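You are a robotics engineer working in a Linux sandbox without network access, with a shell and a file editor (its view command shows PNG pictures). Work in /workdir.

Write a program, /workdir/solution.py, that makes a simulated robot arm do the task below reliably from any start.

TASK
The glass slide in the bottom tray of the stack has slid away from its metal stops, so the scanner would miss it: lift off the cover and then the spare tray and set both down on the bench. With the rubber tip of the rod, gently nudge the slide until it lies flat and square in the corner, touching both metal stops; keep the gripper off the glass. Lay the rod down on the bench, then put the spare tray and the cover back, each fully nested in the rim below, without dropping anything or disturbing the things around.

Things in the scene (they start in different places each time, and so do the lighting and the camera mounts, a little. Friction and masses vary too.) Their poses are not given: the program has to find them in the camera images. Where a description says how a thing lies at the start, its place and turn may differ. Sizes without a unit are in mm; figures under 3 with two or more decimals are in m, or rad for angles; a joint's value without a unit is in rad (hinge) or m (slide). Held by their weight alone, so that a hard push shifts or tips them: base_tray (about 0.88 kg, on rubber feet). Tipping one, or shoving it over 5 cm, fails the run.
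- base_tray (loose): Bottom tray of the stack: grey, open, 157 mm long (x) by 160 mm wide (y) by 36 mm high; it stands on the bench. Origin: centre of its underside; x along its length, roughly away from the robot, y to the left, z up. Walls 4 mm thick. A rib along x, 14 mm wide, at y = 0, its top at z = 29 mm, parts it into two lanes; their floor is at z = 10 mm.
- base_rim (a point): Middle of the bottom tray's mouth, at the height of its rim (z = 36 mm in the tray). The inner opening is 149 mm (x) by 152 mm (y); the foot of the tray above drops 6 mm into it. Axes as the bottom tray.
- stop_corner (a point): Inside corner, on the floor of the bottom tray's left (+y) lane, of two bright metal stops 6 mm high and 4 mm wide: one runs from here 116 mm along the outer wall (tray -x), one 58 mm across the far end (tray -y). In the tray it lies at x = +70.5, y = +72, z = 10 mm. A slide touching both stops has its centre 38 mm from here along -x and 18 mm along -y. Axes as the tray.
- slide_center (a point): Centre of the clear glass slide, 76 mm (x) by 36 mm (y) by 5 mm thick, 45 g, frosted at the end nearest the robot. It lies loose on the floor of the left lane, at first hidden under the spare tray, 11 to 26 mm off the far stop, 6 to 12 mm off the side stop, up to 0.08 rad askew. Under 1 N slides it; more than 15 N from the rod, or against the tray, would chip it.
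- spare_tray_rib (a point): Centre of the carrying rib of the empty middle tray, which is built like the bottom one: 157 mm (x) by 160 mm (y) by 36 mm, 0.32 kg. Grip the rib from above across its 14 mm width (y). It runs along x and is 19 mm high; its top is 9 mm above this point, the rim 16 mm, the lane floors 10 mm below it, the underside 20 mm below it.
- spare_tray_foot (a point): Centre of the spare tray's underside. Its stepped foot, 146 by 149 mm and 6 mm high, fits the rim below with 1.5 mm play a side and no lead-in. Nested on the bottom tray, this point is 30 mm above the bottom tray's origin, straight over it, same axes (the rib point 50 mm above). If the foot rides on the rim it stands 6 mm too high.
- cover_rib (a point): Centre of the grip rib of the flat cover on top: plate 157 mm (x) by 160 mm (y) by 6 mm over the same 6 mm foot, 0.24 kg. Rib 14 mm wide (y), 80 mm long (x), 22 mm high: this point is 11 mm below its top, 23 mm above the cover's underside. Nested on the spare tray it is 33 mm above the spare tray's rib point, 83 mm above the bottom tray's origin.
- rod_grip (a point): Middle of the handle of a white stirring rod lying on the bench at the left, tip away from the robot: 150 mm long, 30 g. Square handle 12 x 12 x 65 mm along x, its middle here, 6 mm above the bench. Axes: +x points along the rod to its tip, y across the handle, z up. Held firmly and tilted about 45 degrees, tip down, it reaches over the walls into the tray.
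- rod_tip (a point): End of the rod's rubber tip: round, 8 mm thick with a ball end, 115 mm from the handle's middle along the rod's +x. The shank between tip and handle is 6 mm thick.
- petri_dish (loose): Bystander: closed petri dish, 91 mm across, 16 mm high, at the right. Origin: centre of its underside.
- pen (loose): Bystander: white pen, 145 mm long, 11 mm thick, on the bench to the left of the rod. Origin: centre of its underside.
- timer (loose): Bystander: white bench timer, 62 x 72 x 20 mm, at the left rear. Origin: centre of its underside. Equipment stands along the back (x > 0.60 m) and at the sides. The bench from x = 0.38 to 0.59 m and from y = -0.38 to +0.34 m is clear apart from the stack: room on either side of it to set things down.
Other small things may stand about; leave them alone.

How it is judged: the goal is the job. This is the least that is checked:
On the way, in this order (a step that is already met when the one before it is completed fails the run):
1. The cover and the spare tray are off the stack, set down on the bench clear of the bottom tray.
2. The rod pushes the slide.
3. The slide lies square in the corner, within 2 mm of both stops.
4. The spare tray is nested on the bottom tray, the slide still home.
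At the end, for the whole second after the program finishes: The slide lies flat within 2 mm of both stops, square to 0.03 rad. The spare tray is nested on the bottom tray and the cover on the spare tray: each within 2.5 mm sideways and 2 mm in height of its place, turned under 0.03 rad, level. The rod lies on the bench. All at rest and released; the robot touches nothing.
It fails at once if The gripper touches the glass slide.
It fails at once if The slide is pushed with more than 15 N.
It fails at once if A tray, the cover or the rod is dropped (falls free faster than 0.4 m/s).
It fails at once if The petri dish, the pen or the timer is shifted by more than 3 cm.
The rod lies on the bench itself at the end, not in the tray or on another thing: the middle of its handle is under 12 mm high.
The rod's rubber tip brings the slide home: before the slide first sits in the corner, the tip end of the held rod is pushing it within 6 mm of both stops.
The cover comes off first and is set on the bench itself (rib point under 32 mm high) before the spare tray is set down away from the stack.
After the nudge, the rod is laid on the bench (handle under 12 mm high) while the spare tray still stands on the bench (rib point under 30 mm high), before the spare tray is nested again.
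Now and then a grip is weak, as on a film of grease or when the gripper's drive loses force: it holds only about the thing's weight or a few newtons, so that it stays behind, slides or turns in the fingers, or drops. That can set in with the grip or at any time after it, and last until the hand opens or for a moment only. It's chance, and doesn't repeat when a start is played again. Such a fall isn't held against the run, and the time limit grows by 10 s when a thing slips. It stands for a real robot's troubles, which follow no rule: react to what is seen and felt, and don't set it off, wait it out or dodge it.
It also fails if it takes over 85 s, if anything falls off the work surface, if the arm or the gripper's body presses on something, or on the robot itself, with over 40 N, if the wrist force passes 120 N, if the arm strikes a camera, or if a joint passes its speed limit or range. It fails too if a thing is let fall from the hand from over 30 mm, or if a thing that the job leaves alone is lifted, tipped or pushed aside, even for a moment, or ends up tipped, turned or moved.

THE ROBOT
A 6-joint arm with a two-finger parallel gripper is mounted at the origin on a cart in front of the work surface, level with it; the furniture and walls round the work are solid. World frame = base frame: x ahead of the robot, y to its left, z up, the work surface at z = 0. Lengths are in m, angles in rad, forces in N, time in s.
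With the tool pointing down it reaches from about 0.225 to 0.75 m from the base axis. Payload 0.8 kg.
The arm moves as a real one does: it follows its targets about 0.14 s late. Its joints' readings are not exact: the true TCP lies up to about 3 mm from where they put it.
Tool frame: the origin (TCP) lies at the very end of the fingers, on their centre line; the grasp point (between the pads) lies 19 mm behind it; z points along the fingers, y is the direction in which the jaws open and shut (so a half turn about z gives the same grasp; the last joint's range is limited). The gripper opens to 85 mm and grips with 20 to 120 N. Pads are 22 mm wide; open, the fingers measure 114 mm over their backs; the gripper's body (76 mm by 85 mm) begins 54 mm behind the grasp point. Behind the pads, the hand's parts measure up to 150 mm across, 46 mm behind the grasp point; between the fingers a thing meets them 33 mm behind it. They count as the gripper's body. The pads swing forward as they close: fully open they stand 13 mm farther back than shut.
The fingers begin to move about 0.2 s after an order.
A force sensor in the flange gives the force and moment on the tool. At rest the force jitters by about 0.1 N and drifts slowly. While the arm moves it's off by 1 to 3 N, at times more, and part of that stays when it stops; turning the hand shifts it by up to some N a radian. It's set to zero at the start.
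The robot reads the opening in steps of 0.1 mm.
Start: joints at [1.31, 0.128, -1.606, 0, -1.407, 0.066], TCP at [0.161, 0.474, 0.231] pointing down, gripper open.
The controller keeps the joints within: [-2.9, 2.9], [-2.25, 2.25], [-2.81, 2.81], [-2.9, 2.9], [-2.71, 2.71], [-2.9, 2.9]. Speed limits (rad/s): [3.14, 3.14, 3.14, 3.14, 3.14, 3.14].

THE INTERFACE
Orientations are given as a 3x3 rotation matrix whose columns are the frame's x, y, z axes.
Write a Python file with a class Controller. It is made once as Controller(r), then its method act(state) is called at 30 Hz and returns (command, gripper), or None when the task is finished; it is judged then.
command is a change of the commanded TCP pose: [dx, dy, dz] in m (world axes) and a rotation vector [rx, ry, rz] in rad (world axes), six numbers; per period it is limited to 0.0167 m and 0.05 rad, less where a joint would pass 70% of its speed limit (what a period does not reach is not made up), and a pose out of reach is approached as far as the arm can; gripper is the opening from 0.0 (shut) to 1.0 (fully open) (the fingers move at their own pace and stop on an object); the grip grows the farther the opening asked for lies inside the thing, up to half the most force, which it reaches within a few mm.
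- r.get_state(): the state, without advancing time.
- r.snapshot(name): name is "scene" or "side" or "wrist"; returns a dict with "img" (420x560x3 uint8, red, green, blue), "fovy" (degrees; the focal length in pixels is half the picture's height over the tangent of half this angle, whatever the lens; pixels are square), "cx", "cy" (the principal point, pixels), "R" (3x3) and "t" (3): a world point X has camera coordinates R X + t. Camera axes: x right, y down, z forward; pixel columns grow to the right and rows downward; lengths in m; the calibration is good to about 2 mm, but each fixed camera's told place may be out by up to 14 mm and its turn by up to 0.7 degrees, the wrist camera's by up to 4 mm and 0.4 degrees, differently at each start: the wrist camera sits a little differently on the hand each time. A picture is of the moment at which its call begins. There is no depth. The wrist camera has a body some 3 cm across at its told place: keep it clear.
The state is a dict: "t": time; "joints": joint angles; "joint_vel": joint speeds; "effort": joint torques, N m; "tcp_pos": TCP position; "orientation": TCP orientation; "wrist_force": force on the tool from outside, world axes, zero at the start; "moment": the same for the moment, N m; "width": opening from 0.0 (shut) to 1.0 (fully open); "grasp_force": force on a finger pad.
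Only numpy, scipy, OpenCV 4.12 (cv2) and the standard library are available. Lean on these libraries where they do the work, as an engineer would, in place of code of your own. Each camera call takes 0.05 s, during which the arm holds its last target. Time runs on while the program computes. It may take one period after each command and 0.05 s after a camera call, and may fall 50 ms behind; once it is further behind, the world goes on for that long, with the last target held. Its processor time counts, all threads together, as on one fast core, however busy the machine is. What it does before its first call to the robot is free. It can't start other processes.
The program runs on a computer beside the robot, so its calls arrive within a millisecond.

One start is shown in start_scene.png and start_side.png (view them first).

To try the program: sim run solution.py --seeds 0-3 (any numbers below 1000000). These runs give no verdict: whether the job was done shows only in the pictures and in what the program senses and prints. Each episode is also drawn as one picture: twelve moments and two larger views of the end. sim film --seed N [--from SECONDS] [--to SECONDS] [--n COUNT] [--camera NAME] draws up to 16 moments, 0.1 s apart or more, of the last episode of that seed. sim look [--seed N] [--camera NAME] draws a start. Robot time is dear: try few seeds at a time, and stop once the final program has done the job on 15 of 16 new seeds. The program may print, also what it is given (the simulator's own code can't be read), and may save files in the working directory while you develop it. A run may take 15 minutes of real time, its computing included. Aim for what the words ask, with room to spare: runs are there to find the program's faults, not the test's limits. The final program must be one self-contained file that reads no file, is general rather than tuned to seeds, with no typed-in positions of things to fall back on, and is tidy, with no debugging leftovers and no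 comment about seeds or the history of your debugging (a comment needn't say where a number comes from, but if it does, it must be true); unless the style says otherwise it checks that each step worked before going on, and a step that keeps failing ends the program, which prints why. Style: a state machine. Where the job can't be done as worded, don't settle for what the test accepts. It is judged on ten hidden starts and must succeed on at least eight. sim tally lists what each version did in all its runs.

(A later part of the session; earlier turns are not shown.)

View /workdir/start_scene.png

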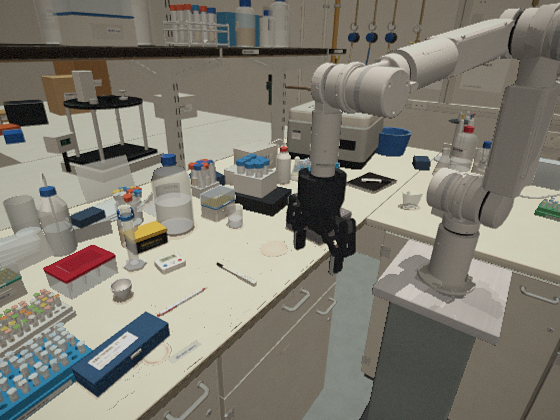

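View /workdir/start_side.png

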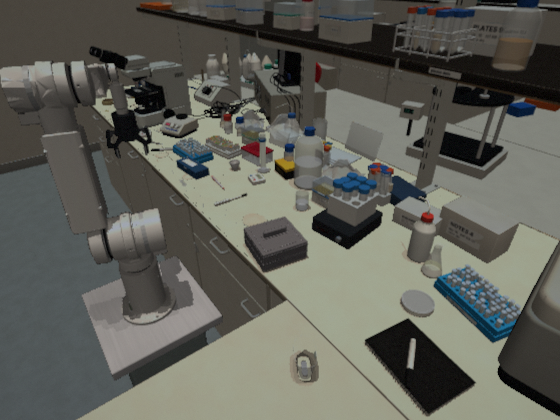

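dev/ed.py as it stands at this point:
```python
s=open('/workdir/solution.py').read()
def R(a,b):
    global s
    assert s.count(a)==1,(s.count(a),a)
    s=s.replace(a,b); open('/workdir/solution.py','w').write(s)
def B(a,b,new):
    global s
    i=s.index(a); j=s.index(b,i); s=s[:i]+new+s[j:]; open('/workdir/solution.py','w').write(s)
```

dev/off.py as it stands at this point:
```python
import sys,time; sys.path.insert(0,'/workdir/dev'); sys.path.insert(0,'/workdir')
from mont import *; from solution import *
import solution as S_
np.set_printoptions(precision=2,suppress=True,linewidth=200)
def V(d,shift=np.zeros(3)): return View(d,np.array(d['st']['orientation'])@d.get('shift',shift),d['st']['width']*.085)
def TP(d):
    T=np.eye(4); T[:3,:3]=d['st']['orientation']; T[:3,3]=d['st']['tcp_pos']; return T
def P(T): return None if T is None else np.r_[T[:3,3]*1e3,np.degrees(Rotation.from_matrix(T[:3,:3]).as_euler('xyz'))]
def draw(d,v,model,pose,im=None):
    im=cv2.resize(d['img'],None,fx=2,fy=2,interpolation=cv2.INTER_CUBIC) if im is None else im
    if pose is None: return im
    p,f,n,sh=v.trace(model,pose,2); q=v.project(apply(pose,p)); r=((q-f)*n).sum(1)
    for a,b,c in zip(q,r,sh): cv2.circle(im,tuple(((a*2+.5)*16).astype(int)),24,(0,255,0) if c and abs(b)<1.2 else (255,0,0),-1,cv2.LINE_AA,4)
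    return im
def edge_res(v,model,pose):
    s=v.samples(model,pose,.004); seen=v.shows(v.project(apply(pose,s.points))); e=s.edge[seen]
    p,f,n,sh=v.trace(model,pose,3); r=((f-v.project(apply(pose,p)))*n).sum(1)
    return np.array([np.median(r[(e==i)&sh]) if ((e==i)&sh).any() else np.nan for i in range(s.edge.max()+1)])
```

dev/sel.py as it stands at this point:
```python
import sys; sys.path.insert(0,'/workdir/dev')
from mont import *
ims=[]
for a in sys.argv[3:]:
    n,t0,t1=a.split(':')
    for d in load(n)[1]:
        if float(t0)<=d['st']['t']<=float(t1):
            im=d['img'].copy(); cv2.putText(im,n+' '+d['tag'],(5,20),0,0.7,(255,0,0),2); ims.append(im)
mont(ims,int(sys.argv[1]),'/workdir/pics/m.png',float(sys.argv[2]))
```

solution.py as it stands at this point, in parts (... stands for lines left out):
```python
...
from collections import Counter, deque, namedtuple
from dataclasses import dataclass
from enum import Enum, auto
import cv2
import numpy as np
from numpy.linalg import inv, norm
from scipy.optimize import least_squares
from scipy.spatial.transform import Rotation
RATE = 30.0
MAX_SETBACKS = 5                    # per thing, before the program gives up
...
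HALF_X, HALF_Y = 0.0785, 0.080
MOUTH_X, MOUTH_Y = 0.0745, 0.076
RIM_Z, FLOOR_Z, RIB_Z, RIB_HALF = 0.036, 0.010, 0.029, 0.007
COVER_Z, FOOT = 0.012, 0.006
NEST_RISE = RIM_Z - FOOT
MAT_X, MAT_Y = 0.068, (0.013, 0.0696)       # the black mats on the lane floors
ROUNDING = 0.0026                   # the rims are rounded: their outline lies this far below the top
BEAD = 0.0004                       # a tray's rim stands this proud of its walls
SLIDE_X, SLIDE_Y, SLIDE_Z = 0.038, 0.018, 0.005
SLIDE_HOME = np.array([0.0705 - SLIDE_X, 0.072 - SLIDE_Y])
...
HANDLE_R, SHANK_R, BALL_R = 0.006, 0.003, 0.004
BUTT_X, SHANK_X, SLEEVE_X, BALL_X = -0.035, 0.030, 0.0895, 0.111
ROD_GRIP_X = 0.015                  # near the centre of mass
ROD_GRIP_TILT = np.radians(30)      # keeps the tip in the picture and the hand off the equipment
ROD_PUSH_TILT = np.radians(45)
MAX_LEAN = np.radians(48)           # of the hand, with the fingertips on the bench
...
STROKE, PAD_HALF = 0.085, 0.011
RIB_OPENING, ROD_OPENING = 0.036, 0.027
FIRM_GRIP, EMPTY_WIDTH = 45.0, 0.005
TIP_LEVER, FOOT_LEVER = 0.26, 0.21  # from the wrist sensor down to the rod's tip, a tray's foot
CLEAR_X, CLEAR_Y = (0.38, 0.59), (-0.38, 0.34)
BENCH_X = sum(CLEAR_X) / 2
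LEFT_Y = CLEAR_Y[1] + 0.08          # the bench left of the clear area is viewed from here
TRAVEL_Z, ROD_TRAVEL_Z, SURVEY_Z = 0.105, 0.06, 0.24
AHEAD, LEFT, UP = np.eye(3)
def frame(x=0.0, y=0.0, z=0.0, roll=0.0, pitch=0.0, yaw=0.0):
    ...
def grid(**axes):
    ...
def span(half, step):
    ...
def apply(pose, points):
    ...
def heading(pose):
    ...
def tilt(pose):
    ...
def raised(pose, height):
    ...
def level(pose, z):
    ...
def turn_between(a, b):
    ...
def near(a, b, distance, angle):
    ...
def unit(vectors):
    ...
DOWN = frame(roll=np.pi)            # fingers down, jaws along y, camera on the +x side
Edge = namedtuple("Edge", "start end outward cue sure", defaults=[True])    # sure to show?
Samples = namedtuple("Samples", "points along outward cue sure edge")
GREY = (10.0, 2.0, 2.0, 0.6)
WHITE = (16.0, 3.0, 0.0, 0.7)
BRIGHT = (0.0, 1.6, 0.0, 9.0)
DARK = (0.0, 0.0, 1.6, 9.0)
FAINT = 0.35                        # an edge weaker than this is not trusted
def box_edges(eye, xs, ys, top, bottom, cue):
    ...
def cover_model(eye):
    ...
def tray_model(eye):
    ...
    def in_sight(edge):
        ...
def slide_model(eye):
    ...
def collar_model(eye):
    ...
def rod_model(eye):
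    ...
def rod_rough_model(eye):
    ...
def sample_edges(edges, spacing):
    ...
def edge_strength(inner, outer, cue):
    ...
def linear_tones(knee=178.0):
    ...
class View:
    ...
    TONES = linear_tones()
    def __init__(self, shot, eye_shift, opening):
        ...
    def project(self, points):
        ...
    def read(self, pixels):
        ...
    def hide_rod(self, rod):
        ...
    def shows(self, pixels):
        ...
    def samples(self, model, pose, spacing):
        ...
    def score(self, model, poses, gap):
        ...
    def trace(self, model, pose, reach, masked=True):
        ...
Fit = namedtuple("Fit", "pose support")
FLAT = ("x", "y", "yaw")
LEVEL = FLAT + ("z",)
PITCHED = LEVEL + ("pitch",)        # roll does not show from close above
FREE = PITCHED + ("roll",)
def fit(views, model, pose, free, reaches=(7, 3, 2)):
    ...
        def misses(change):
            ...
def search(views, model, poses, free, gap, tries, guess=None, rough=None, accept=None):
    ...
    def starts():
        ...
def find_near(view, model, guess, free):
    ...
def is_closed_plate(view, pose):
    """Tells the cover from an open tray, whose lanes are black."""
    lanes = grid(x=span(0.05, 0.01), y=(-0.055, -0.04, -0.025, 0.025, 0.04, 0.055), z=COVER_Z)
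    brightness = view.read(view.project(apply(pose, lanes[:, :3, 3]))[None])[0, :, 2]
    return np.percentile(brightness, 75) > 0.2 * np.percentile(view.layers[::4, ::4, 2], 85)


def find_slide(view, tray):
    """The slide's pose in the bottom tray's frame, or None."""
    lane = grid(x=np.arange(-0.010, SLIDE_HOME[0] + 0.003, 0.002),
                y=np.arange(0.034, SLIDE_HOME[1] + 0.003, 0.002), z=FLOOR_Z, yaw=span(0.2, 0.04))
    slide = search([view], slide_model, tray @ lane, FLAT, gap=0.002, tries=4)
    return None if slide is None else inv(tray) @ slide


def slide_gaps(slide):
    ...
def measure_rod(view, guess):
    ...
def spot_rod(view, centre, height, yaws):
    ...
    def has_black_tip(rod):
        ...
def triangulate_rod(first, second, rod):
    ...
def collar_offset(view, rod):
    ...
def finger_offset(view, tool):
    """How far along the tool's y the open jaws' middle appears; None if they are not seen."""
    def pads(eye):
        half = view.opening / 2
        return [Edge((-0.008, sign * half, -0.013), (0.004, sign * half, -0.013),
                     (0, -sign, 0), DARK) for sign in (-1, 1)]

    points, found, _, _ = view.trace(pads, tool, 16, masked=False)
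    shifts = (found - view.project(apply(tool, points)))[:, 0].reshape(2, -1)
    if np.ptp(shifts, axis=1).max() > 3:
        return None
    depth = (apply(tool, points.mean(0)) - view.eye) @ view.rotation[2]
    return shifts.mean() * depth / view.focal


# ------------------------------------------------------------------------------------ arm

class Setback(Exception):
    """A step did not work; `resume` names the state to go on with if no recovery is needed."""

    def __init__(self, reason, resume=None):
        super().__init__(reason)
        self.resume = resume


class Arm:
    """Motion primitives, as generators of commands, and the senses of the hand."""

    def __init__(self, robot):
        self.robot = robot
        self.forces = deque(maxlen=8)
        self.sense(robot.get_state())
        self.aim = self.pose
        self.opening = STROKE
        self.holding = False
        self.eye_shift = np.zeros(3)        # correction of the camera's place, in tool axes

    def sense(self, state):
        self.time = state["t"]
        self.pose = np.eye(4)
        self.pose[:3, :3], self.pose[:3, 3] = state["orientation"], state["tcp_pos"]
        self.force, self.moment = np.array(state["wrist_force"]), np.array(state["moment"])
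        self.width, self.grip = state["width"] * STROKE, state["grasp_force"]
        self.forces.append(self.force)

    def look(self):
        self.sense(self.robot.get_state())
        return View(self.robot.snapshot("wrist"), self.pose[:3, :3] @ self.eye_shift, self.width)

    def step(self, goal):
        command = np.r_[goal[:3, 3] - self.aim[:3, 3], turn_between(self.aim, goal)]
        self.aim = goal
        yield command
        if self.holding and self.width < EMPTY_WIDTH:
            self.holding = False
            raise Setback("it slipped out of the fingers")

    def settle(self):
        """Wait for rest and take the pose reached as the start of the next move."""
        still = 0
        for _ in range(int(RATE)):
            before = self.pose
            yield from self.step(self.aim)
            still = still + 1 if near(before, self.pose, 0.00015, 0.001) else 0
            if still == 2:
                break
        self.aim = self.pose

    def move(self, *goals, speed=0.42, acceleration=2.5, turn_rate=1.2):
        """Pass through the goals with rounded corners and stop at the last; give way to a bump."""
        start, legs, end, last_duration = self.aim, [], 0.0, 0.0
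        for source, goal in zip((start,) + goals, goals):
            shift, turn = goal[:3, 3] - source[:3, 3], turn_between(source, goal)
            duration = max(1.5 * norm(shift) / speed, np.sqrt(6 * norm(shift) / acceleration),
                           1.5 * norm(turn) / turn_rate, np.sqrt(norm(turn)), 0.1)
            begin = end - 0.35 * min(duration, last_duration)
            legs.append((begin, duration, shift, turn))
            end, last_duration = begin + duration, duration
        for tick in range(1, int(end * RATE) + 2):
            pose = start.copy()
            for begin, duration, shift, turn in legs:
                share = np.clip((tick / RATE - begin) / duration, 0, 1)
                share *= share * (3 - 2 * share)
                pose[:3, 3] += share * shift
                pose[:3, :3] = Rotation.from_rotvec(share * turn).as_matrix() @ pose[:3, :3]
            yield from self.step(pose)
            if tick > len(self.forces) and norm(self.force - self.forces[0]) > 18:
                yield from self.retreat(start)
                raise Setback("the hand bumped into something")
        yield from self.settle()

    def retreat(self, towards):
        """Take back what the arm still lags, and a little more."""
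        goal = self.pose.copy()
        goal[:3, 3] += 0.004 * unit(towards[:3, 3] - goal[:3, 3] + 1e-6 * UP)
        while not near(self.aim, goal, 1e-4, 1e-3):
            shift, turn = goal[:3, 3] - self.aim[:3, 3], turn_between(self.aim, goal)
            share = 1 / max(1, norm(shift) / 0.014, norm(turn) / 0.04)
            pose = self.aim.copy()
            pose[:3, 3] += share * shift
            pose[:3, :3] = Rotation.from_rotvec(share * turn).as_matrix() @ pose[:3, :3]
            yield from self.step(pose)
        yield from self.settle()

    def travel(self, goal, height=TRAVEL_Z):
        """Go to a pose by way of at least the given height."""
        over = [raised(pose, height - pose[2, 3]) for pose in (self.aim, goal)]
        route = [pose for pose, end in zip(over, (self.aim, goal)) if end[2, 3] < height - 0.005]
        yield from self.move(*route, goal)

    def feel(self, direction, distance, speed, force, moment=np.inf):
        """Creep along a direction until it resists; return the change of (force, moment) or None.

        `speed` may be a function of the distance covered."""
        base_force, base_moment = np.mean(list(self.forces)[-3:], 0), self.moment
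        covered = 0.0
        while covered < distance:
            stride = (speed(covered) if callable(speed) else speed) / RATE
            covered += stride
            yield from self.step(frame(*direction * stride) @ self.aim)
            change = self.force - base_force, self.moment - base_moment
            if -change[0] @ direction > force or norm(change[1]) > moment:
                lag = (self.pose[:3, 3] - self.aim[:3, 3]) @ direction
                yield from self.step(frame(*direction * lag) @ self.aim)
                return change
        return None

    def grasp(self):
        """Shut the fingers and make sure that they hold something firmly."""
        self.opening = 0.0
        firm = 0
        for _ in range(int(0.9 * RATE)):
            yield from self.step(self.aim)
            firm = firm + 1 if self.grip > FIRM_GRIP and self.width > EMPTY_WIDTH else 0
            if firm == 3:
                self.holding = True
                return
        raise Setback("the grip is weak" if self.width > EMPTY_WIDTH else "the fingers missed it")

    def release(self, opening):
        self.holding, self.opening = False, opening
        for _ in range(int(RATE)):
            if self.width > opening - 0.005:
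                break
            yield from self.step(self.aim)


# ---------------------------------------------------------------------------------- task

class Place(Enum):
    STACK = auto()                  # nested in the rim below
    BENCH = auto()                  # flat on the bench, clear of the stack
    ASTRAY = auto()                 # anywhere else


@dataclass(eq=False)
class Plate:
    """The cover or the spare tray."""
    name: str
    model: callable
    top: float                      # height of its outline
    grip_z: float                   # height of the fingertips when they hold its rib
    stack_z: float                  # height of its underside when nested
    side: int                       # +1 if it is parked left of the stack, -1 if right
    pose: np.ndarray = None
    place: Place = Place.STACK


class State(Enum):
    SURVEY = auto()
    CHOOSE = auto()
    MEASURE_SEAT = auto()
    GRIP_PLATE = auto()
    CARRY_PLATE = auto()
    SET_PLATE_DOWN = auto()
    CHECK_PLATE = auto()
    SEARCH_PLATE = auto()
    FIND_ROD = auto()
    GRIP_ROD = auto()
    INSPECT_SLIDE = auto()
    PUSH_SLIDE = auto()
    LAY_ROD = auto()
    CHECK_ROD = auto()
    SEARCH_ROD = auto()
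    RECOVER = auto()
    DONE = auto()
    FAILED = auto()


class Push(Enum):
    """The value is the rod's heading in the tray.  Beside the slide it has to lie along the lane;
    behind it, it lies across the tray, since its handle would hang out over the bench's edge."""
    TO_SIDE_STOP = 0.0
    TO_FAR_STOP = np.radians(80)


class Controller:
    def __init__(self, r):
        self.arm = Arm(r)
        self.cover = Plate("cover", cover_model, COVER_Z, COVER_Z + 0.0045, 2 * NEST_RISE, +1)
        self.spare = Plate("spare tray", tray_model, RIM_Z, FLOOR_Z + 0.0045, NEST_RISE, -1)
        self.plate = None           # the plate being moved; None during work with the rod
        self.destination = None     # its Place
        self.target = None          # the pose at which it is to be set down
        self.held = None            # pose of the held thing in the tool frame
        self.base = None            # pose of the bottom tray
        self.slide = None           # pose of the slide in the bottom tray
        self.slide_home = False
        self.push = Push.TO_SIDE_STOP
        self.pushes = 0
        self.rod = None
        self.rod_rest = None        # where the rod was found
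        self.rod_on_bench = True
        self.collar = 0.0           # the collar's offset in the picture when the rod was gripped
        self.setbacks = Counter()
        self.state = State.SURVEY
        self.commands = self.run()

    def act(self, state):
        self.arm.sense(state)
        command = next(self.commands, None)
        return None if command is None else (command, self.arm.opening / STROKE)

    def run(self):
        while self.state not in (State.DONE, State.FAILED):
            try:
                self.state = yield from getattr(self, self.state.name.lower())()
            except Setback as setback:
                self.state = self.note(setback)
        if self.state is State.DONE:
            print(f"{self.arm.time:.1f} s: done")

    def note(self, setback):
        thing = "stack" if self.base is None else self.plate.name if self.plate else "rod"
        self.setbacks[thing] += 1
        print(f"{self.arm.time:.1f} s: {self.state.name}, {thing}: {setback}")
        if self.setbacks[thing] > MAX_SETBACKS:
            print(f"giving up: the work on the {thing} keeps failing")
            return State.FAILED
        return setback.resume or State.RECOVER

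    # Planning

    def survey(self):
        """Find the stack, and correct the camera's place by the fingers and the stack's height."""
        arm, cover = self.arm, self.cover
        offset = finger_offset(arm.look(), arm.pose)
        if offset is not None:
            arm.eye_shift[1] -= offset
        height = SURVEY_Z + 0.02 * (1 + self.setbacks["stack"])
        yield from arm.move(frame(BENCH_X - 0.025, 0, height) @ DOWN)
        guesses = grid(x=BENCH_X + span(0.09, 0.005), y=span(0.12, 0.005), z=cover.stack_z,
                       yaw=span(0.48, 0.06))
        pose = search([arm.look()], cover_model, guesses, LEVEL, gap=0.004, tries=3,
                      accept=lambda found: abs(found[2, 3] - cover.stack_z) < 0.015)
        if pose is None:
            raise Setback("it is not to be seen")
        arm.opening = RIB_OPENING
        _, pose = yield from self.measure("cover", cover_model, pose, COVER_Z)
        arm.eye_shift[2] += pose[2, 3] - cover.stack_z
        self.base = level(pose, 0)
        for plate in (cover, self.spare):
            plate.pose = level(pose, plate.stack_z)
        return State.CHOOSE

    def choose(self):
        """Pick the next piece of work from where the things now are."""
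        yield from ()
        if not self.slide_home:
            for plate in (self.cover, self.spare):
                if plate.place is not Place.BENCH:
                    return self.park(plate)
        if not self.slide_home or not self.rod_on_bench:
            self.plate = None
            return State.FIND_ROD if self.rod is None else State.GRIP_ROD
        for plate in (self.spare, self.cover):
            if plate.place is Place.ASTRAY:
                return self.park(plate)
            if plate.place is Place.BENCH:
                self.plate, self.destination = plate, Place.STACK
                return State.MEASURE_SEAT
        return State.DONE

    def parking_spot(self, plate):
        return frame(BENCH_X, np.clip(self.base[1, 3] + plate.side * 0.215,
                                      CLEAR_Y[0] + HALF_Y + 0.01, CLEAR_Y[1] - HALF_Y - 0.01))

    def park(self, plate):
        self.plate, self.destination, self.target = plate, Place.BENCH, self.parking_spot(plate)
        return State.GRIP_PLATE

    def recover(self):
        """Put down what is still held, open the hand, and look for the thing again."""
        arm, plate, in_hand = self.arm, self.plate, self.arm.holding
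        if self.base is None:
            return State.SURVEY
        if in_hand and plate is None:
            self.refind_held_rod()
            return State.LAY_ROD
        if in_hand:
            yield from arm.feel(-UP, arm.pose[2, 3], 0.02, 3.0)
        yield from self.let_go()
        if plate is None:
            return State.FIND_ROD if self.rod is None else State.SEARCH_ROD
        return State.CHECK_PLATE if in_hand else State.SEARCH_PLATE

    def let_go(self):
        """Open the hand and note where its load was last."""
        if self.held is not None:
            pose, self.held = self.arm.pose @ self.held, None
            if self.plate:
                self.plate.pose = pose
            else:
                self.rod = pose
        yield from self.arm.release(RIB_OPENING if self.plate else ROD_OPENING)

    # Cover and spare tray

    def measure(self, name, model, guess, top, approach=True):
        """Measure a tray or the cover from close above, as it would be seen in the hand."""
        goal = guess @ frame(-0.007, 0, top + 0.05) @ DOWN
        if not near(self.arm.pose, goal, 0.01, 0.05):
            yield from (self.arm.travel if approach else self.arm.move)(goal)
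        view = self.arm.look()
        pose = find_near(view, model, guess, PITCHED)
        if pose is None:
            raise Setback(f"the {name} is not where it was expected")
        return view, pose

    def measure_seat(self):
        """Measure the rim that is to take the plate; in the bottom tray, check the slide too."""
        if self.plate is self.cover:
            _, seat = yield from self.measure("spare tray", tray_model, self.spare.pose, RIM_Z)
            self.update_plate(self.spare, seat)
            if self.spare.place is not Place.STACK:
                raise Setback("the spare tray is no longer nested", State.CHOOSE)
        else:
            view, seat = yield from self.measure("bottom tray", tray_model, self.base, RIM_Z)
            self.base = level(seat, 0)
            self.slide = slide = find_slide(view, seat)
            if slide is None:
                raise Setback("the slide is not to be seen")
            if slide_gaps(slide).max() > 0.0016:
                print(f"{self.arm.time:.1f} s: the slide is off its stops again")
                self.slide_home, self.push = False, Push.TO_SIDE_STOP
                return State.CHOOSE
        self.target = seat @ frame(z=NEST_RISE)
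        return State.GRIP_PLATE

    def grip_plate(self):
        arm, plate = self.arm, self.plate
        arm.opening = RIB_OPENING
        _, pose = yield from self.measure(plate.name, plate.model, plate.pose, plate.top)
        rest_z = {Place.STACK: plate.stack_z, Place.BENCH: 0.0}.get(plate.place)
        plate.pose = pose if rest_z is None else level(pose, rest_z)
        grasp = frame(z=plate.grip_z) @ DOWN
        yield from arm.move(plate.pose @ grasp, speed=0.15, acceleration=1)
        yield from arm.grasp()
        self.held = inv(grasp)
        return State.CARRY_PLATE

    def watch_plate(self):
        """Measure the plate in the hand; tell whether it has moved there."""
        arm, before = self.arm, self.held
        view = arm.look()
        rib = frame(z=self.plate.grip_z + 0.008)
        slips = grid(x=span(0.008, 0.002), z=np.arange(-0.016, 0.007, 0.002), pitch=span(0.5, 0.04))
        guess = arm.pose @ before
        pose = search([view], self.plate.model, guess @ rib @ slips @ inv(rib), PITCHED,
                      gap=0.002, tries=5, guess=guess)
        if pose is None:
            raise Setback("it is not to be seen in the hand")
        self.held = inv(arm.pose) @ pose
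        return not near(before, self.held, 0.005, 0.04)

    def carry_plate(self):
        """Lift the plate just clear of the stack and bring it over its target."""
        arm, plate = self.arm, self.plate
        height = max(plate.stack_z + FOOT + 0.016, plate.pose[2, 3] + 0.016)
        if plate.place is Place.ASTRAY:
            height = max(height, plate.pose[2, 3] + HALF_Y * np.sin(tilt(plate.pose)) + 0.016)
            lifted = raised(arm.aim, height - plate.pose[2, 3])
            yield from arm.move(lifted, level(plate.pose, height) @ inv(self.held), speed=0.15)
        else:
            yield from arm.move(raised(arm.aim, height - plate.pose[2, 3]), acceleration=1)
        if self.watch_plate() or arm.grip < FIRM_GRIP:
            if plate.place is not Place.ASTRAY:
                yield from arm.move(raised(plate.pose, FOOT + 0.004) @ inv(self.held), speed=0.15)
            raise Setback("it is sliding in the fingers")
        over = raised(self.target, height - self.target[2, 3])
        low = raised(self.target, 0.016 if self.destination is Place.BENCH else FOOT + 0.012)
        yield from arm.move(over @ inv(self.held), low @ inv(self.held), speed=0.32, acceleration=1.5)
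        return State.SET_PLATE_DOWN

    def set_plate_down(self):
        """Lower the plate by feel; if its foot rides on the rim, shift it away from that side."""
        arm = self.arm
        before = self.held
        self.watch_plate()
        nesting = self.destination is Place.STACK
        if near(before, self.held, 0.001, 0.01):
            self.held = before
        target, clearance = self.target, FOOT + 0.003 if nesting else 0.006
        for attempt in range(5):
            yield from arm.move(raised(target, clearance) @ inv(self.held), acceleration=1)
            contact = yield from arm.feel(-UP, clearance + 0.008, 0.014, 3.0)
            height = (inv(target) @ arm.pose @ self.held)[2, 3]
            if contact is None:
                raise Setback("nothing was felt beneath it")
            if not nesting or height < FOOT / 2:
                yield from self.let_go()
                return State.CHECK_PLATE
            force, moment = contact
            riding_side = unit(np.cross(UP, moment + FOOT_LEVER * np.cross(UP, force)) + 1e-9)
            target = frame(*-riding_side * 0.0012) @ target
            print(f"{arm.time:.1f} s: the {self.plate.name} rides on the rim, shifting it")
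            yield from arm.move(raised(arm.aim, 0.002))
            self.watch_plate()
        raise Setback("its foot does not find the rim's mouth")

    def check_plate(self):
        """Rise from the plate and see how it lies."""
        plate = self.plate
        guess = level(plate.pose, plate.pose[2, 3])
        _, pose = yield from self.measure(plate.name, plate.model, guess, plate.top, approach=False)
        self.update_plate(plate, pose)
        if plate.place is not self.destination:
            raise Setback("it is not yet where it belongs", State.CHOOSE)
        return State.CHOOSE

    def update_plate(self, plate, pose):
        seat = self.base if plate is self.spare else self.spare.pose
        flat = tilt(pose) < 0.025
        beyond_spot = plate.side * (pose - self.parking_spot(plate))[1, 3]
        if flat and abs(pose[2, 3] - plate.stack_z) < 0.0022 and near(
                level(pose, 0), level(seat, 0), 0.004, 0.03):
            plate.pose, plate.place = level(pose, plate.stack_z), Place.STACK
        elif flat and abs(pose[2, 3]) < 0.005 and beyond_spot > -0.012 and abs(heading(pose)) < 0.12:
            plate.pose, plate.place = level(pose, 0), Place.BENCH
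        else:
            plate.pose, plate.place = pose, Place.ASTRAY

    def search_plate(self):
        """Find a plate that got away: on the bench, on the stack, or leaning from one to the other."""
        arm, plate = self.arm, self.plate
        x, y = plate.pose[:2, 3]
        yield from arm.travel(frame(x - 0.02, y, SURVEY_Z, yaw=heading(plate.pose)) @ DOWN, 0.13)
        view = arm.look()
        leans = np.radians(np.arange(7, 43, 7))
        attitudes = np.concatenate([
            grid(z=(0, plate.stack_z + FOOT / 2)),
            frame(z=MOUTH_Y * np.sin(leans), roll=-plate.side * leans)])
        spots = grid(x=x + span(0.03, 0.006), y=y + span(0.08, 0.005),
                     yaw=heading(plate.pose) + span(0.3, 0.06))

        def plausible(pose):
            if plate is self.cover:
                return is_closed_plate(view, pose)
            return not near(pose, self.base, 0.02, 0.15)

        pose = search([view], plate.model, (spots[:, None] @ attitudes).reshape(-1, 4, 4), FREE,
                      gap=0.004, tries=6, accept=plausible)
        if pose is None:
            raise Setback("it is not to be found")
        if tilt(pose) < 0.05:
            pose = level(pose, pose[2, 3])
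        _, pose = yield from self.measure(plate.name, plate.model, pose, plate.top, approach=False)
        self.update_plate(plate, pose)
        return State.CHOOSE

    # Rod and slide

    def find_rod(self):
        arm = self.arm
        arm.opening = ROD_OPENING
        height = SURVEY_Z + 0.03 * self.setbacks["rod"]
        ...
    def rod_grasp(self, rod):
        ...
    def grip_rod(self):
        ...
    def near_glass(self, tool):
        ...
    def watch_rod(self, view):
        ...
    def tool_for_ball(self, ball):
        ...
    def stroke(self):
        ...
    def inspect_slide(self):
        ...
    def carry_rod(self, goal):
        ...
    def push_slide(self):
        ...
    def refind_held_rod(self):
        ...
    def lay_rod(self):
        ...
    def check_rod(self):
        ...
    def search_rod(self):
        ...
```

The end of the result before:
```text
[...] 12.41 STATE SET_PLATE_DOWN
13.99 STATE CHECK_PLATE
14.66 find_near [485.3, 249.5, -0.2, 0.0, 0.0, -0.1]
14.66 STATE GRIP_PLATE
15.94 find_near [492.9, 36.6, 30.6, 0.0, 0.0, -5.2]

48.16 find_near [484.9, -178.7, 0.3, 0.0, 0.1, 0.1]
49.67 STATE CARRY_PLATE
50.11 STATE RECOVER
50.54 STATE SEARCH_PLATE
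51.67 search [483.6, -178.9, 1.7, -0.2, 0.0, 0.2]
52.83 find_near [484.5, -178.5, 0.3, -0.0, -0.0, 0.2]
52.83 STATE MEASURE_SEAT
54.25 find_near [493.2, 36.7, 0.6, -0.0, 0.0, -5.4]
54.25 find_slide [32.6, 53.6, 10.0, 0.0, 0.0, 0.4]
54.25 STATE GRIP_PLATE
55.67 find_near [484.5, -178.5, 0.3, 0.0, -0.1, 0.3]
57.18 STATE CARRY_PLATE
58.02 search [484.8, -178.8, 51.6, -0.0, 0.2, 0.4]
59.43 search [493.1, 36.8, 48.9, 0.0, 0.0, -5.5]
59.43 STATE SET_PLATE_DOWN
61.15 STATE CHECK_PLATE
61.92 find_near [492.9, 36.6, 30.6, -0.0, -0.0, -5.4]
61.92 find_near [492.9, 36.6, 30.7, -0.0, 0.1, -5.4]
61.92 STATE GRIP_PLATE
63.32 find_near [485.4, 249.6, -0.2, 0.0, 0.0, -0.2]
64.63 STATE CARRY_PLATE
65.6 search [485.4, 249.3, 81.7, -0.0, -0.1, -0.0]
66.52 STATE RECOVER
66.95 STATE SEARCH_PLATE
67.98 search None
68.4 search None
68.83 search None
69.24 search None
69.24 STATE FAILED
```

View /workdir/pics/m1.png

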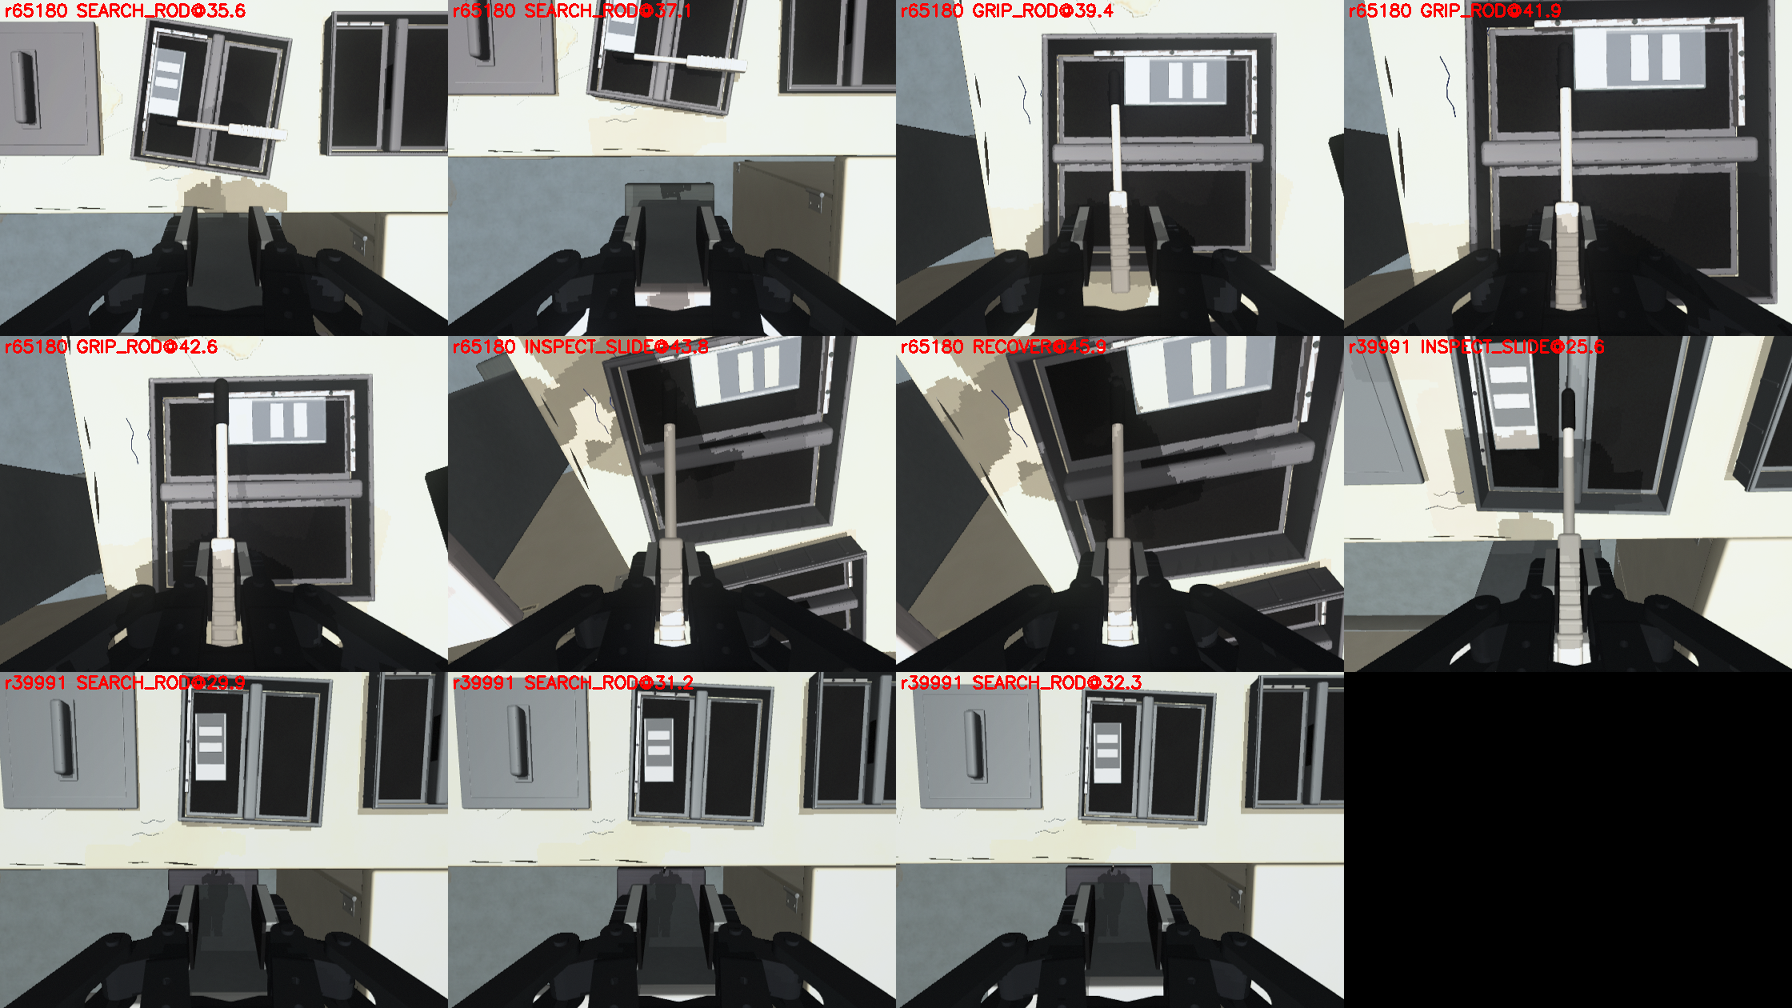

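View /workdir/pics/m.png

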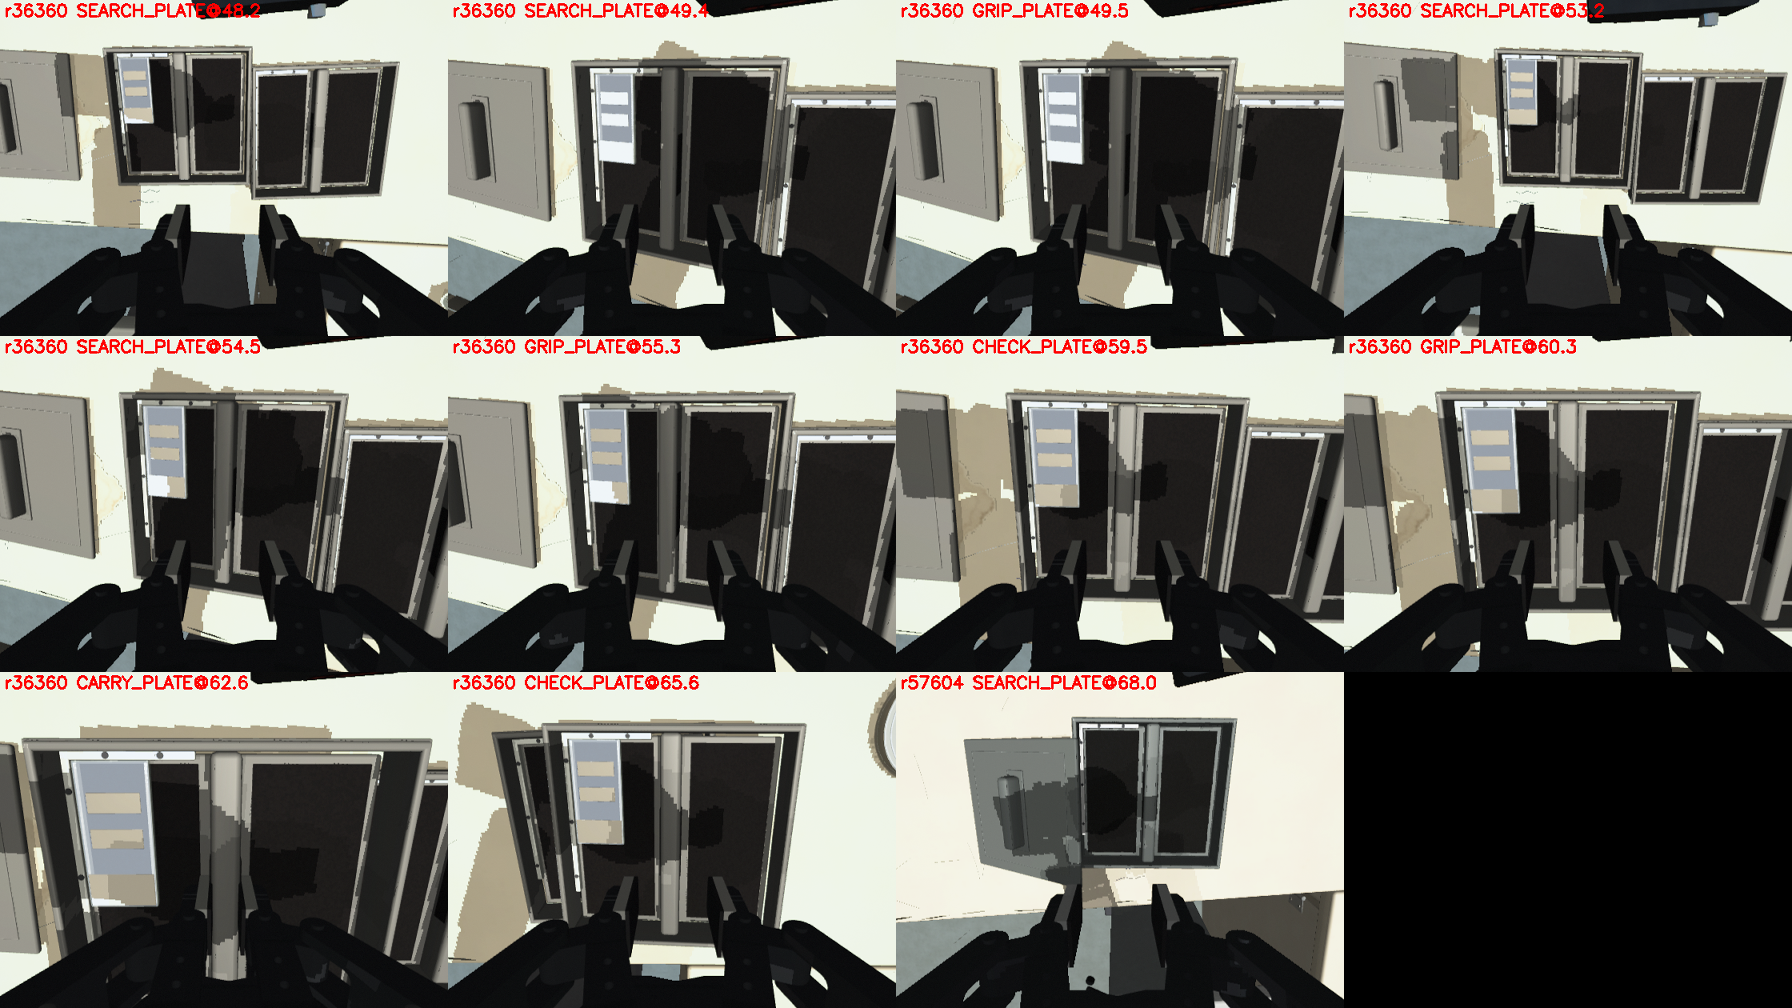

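```bash
cd /workdir/dev; python3 - <<'E'
from ed import *
B("    def search_plate","    # Rod and slide",'''    def search_plate(self):
        """Look for a plate that got away, all along the way between the stack and its spot."""
        arm, plate = self.arm, self.plate
        height = SURVEY_Z + 0.015 * self.setbacks[plate.name]
        x, y = (self.base + self.parking_spot(plate))[:2, 3] / 2
        yield from arm.travel(frame(x - 0.025, y, height) @ DOWN, 0.13)
        pose = spot_plate(arm.look(), plate, self.base)
        if pose is None:
            raise Setback("it is not to be found")
        _, pose = yield from self.measure(plate.name, plate.model, pose, plate.top, approach=False)
        self.update_plate(plate, pose)
        return State.CHOOSE

''')
R("def find_slide(",'''def spot_plate(view, plate, base):
    """Find a fallen plate: on the stack, on the bench beside it, or leaning between the two."""
    x, y = base[:2, 3]
    spots = grid(x=(x + BENCH_X) / 2 + span(0.02 + abs(x - BENCH_X) / 2, 0.005),
                 yaw=heading(base) / 2 + span(0.3, 0.06))
    leans = np.radians(np.arange(6, 46, 6))
    sections = [(np.arange(-0.04, 0.095, 0.005), frame(z=plate.stack_z + FOOT / 2)),
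                (np.arange(0.145, 0.29, 0.005), frame())]
    sections += [(np.arange(0.06, 0.175, 0.005), frame(z=MOUTH_Y * np.sin(lean), roll=-plate.side * lean))
                 for lean in leans if 2 * HALF_Y * np.sin(lean) < plate.stack_z + 0.06]
    poses = np.concatenate([(frame(y=y + plate.side * offsets)[:, None] @ spots @ attitude).reshape(-1, 4, 4)
                            for offsets, attitude in sections])

    def plausible(pose):
        """It must not reach into the bench or the stack, nor be the open tray below it."""
        underside = apply(inv(base) @ pose, grid(x=span(0.07, 0.035), y=span(0.07, 0.014))[:, :3, 3])
        over_stack = (abs(underside[:, :2]) < (MOUTH_X - 0.006, MOUTH_Y - 0.006)).all(1)
        if (underside[:, 2] < np.where(over_stack, plate.stack_z - 0.012, -0.008)).any():
            return False
        return plate.model is tray_model or is_closed_plate(view, pose)

    pose = search([view], plate.model, poses, FREE, gap=0.004, tries=10, accept=plausible)
    return level(pose, pose[2, 3]) if pose is not None and tilt(pose) < 0.05 else pose


def find_slide(''')
E
cat > t8.py <<'E'
from off import *
cover = Plate("cover", cover_model, COVER_Z, COVER_Z + 0.0045, 2 * NEST_RISE, +1)
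spare = Plate("spare tray", tray_model, RIM_Z, FLOOR_Z + 0.0045, NEST_RISE, -1)
ims=[]
for n,t,p in [('r63571',8.2,cover),('r63571',22,spare),('r26361',15.8,spare),('r37149',15.8,spare),('r36360',48.2,spare),('r36360',53.2,spare),('r57604',7.7,cover),('r57604',51.7,spare),('r57604',68,cover)]:
    d=min(load(n)[1],key=lambda d:abs(d['st']['t']-t+.3)); v=V(d); t=time.process_time(); r=spot_plate(v,p,d['base'])
    print(n,d['tag'],P(d['base']),P(r),round(time.process_time()-t,2),r is not None and fit([v],p.model,r,FREE).support)
    ims.append(draw(d,v,p.model,r))
mont(ims,3,'/workdir/pics/m.png',.55)
sh=[d for d in load('r65180')[1] if d['tag'].startswith('SEARCH_ROD')]
a,b=V(sh[0]),V(sh[1]); r=spot_rod(a,(.45,-.05),.018,span(np.pi,.05)); print(P(r),P(spot_rod(b,(.45,-.05),.018,span(np.pi,.05)))); r=triangulate_rod(a,b,r); print(P(r),fit([a,b],rod_model,r,PITCHED).support)
for dp in (-.15,-.1,-.05,.05): f=fit([a,b],rod_model,r@frame(.02,pitch=dp)@frame(-.02),PITCHED); print(P(f.pose),f.support)
mont([draw(sh[0],a,rod_model,r)[200:450,380:780],draw(sh[1],b,rod_model,r)[30:280,400:800]],2,'/workdir/pics/m1.png',2.2)
E
OMP_NUM_THREADS=1 python3 t8.py
```

View /workdir/pics/m.png

View /workdir/pics/m1.png

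```text
r63571 SEARCH_PLATE@8.2 [494.6   -7.13   0.     0.     0.    -1.45] [487.69 154.52  -1.16   0.     0.    -1.44] 0.14 0.9718047367925229
r63571 SEARCH_PLATE@22.0 [494.6   -7.13   0.     0.     0.    -1.45] [494.97  -6.52  31.15   0.     0.    -1.51] 0.21 0.96652330225683
r26361 SEARCH_PLATE@15.8 [436.54 -16.82   0.     0.     0.     1.63] [ 458.48 -141.03   23.28   17.81    0.1     1.71] 0.27 0.9350202785086784
r37149 SEARCH_PLATE@15.8 [469.68   4.53   0.     0.     0.    -8.47] [469.46   4.84  31.1    0.     0.    -8.39] 0.23 0.9638170655998154
r36360 SEARCH_PLATE@48.2 [497.17   9.41   0.     0.     0.     3.87] [ 488.24 -154.18   -0.35    0.      0.      4.87] 0.66 0.6851112928940221
r36360 SEARCH_PLATE@53.2 [497.17   9.41   0.     0.     0.     3.87] None 0.65 False
r57604 SEARCH_PLATE@7.7 [493.12  36.63   0.     0.     0.    -5.43] [485.48 210.28   0.34   0.     0.    -6.17] 0.15 1.0
r57604 SEARCH_PLATE@51.7 [493.14  36.73   0.     0.     0.    -5.44] [ 483.56 -178.92    1.74    0.      0.      0.19] 0.19 1.0
r57604 SEARCH_PLATE@68.0 [493.16  36.73   0.     0.     0.    -5.44] [485.62 177.09  34.83 -27.17   0.09  -4.99] 0.33 0.9074808421688163
[434.76 -45.63  18.     0.     0.    81.9 ] [441.92 -46.17  18.     0.     0.    86.2 ]
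[434.3  -43.54  38.59  -0.02  13.66  81.38] 0.6776133331431253
[434.34 -43.57  38.32  -0.04  13.55  81.41] 0.6923153098499043
[434.3  -43.43  38.7   -0.05  13.89  81.35] 0.6635170612086911
[434.34 -43.59  38.45  -0.02  13.56  81.41] 0.6637573300338202
[434.31 -43.49  38.53  -0.02  13.75  81.36] 0.6777517950676847
```

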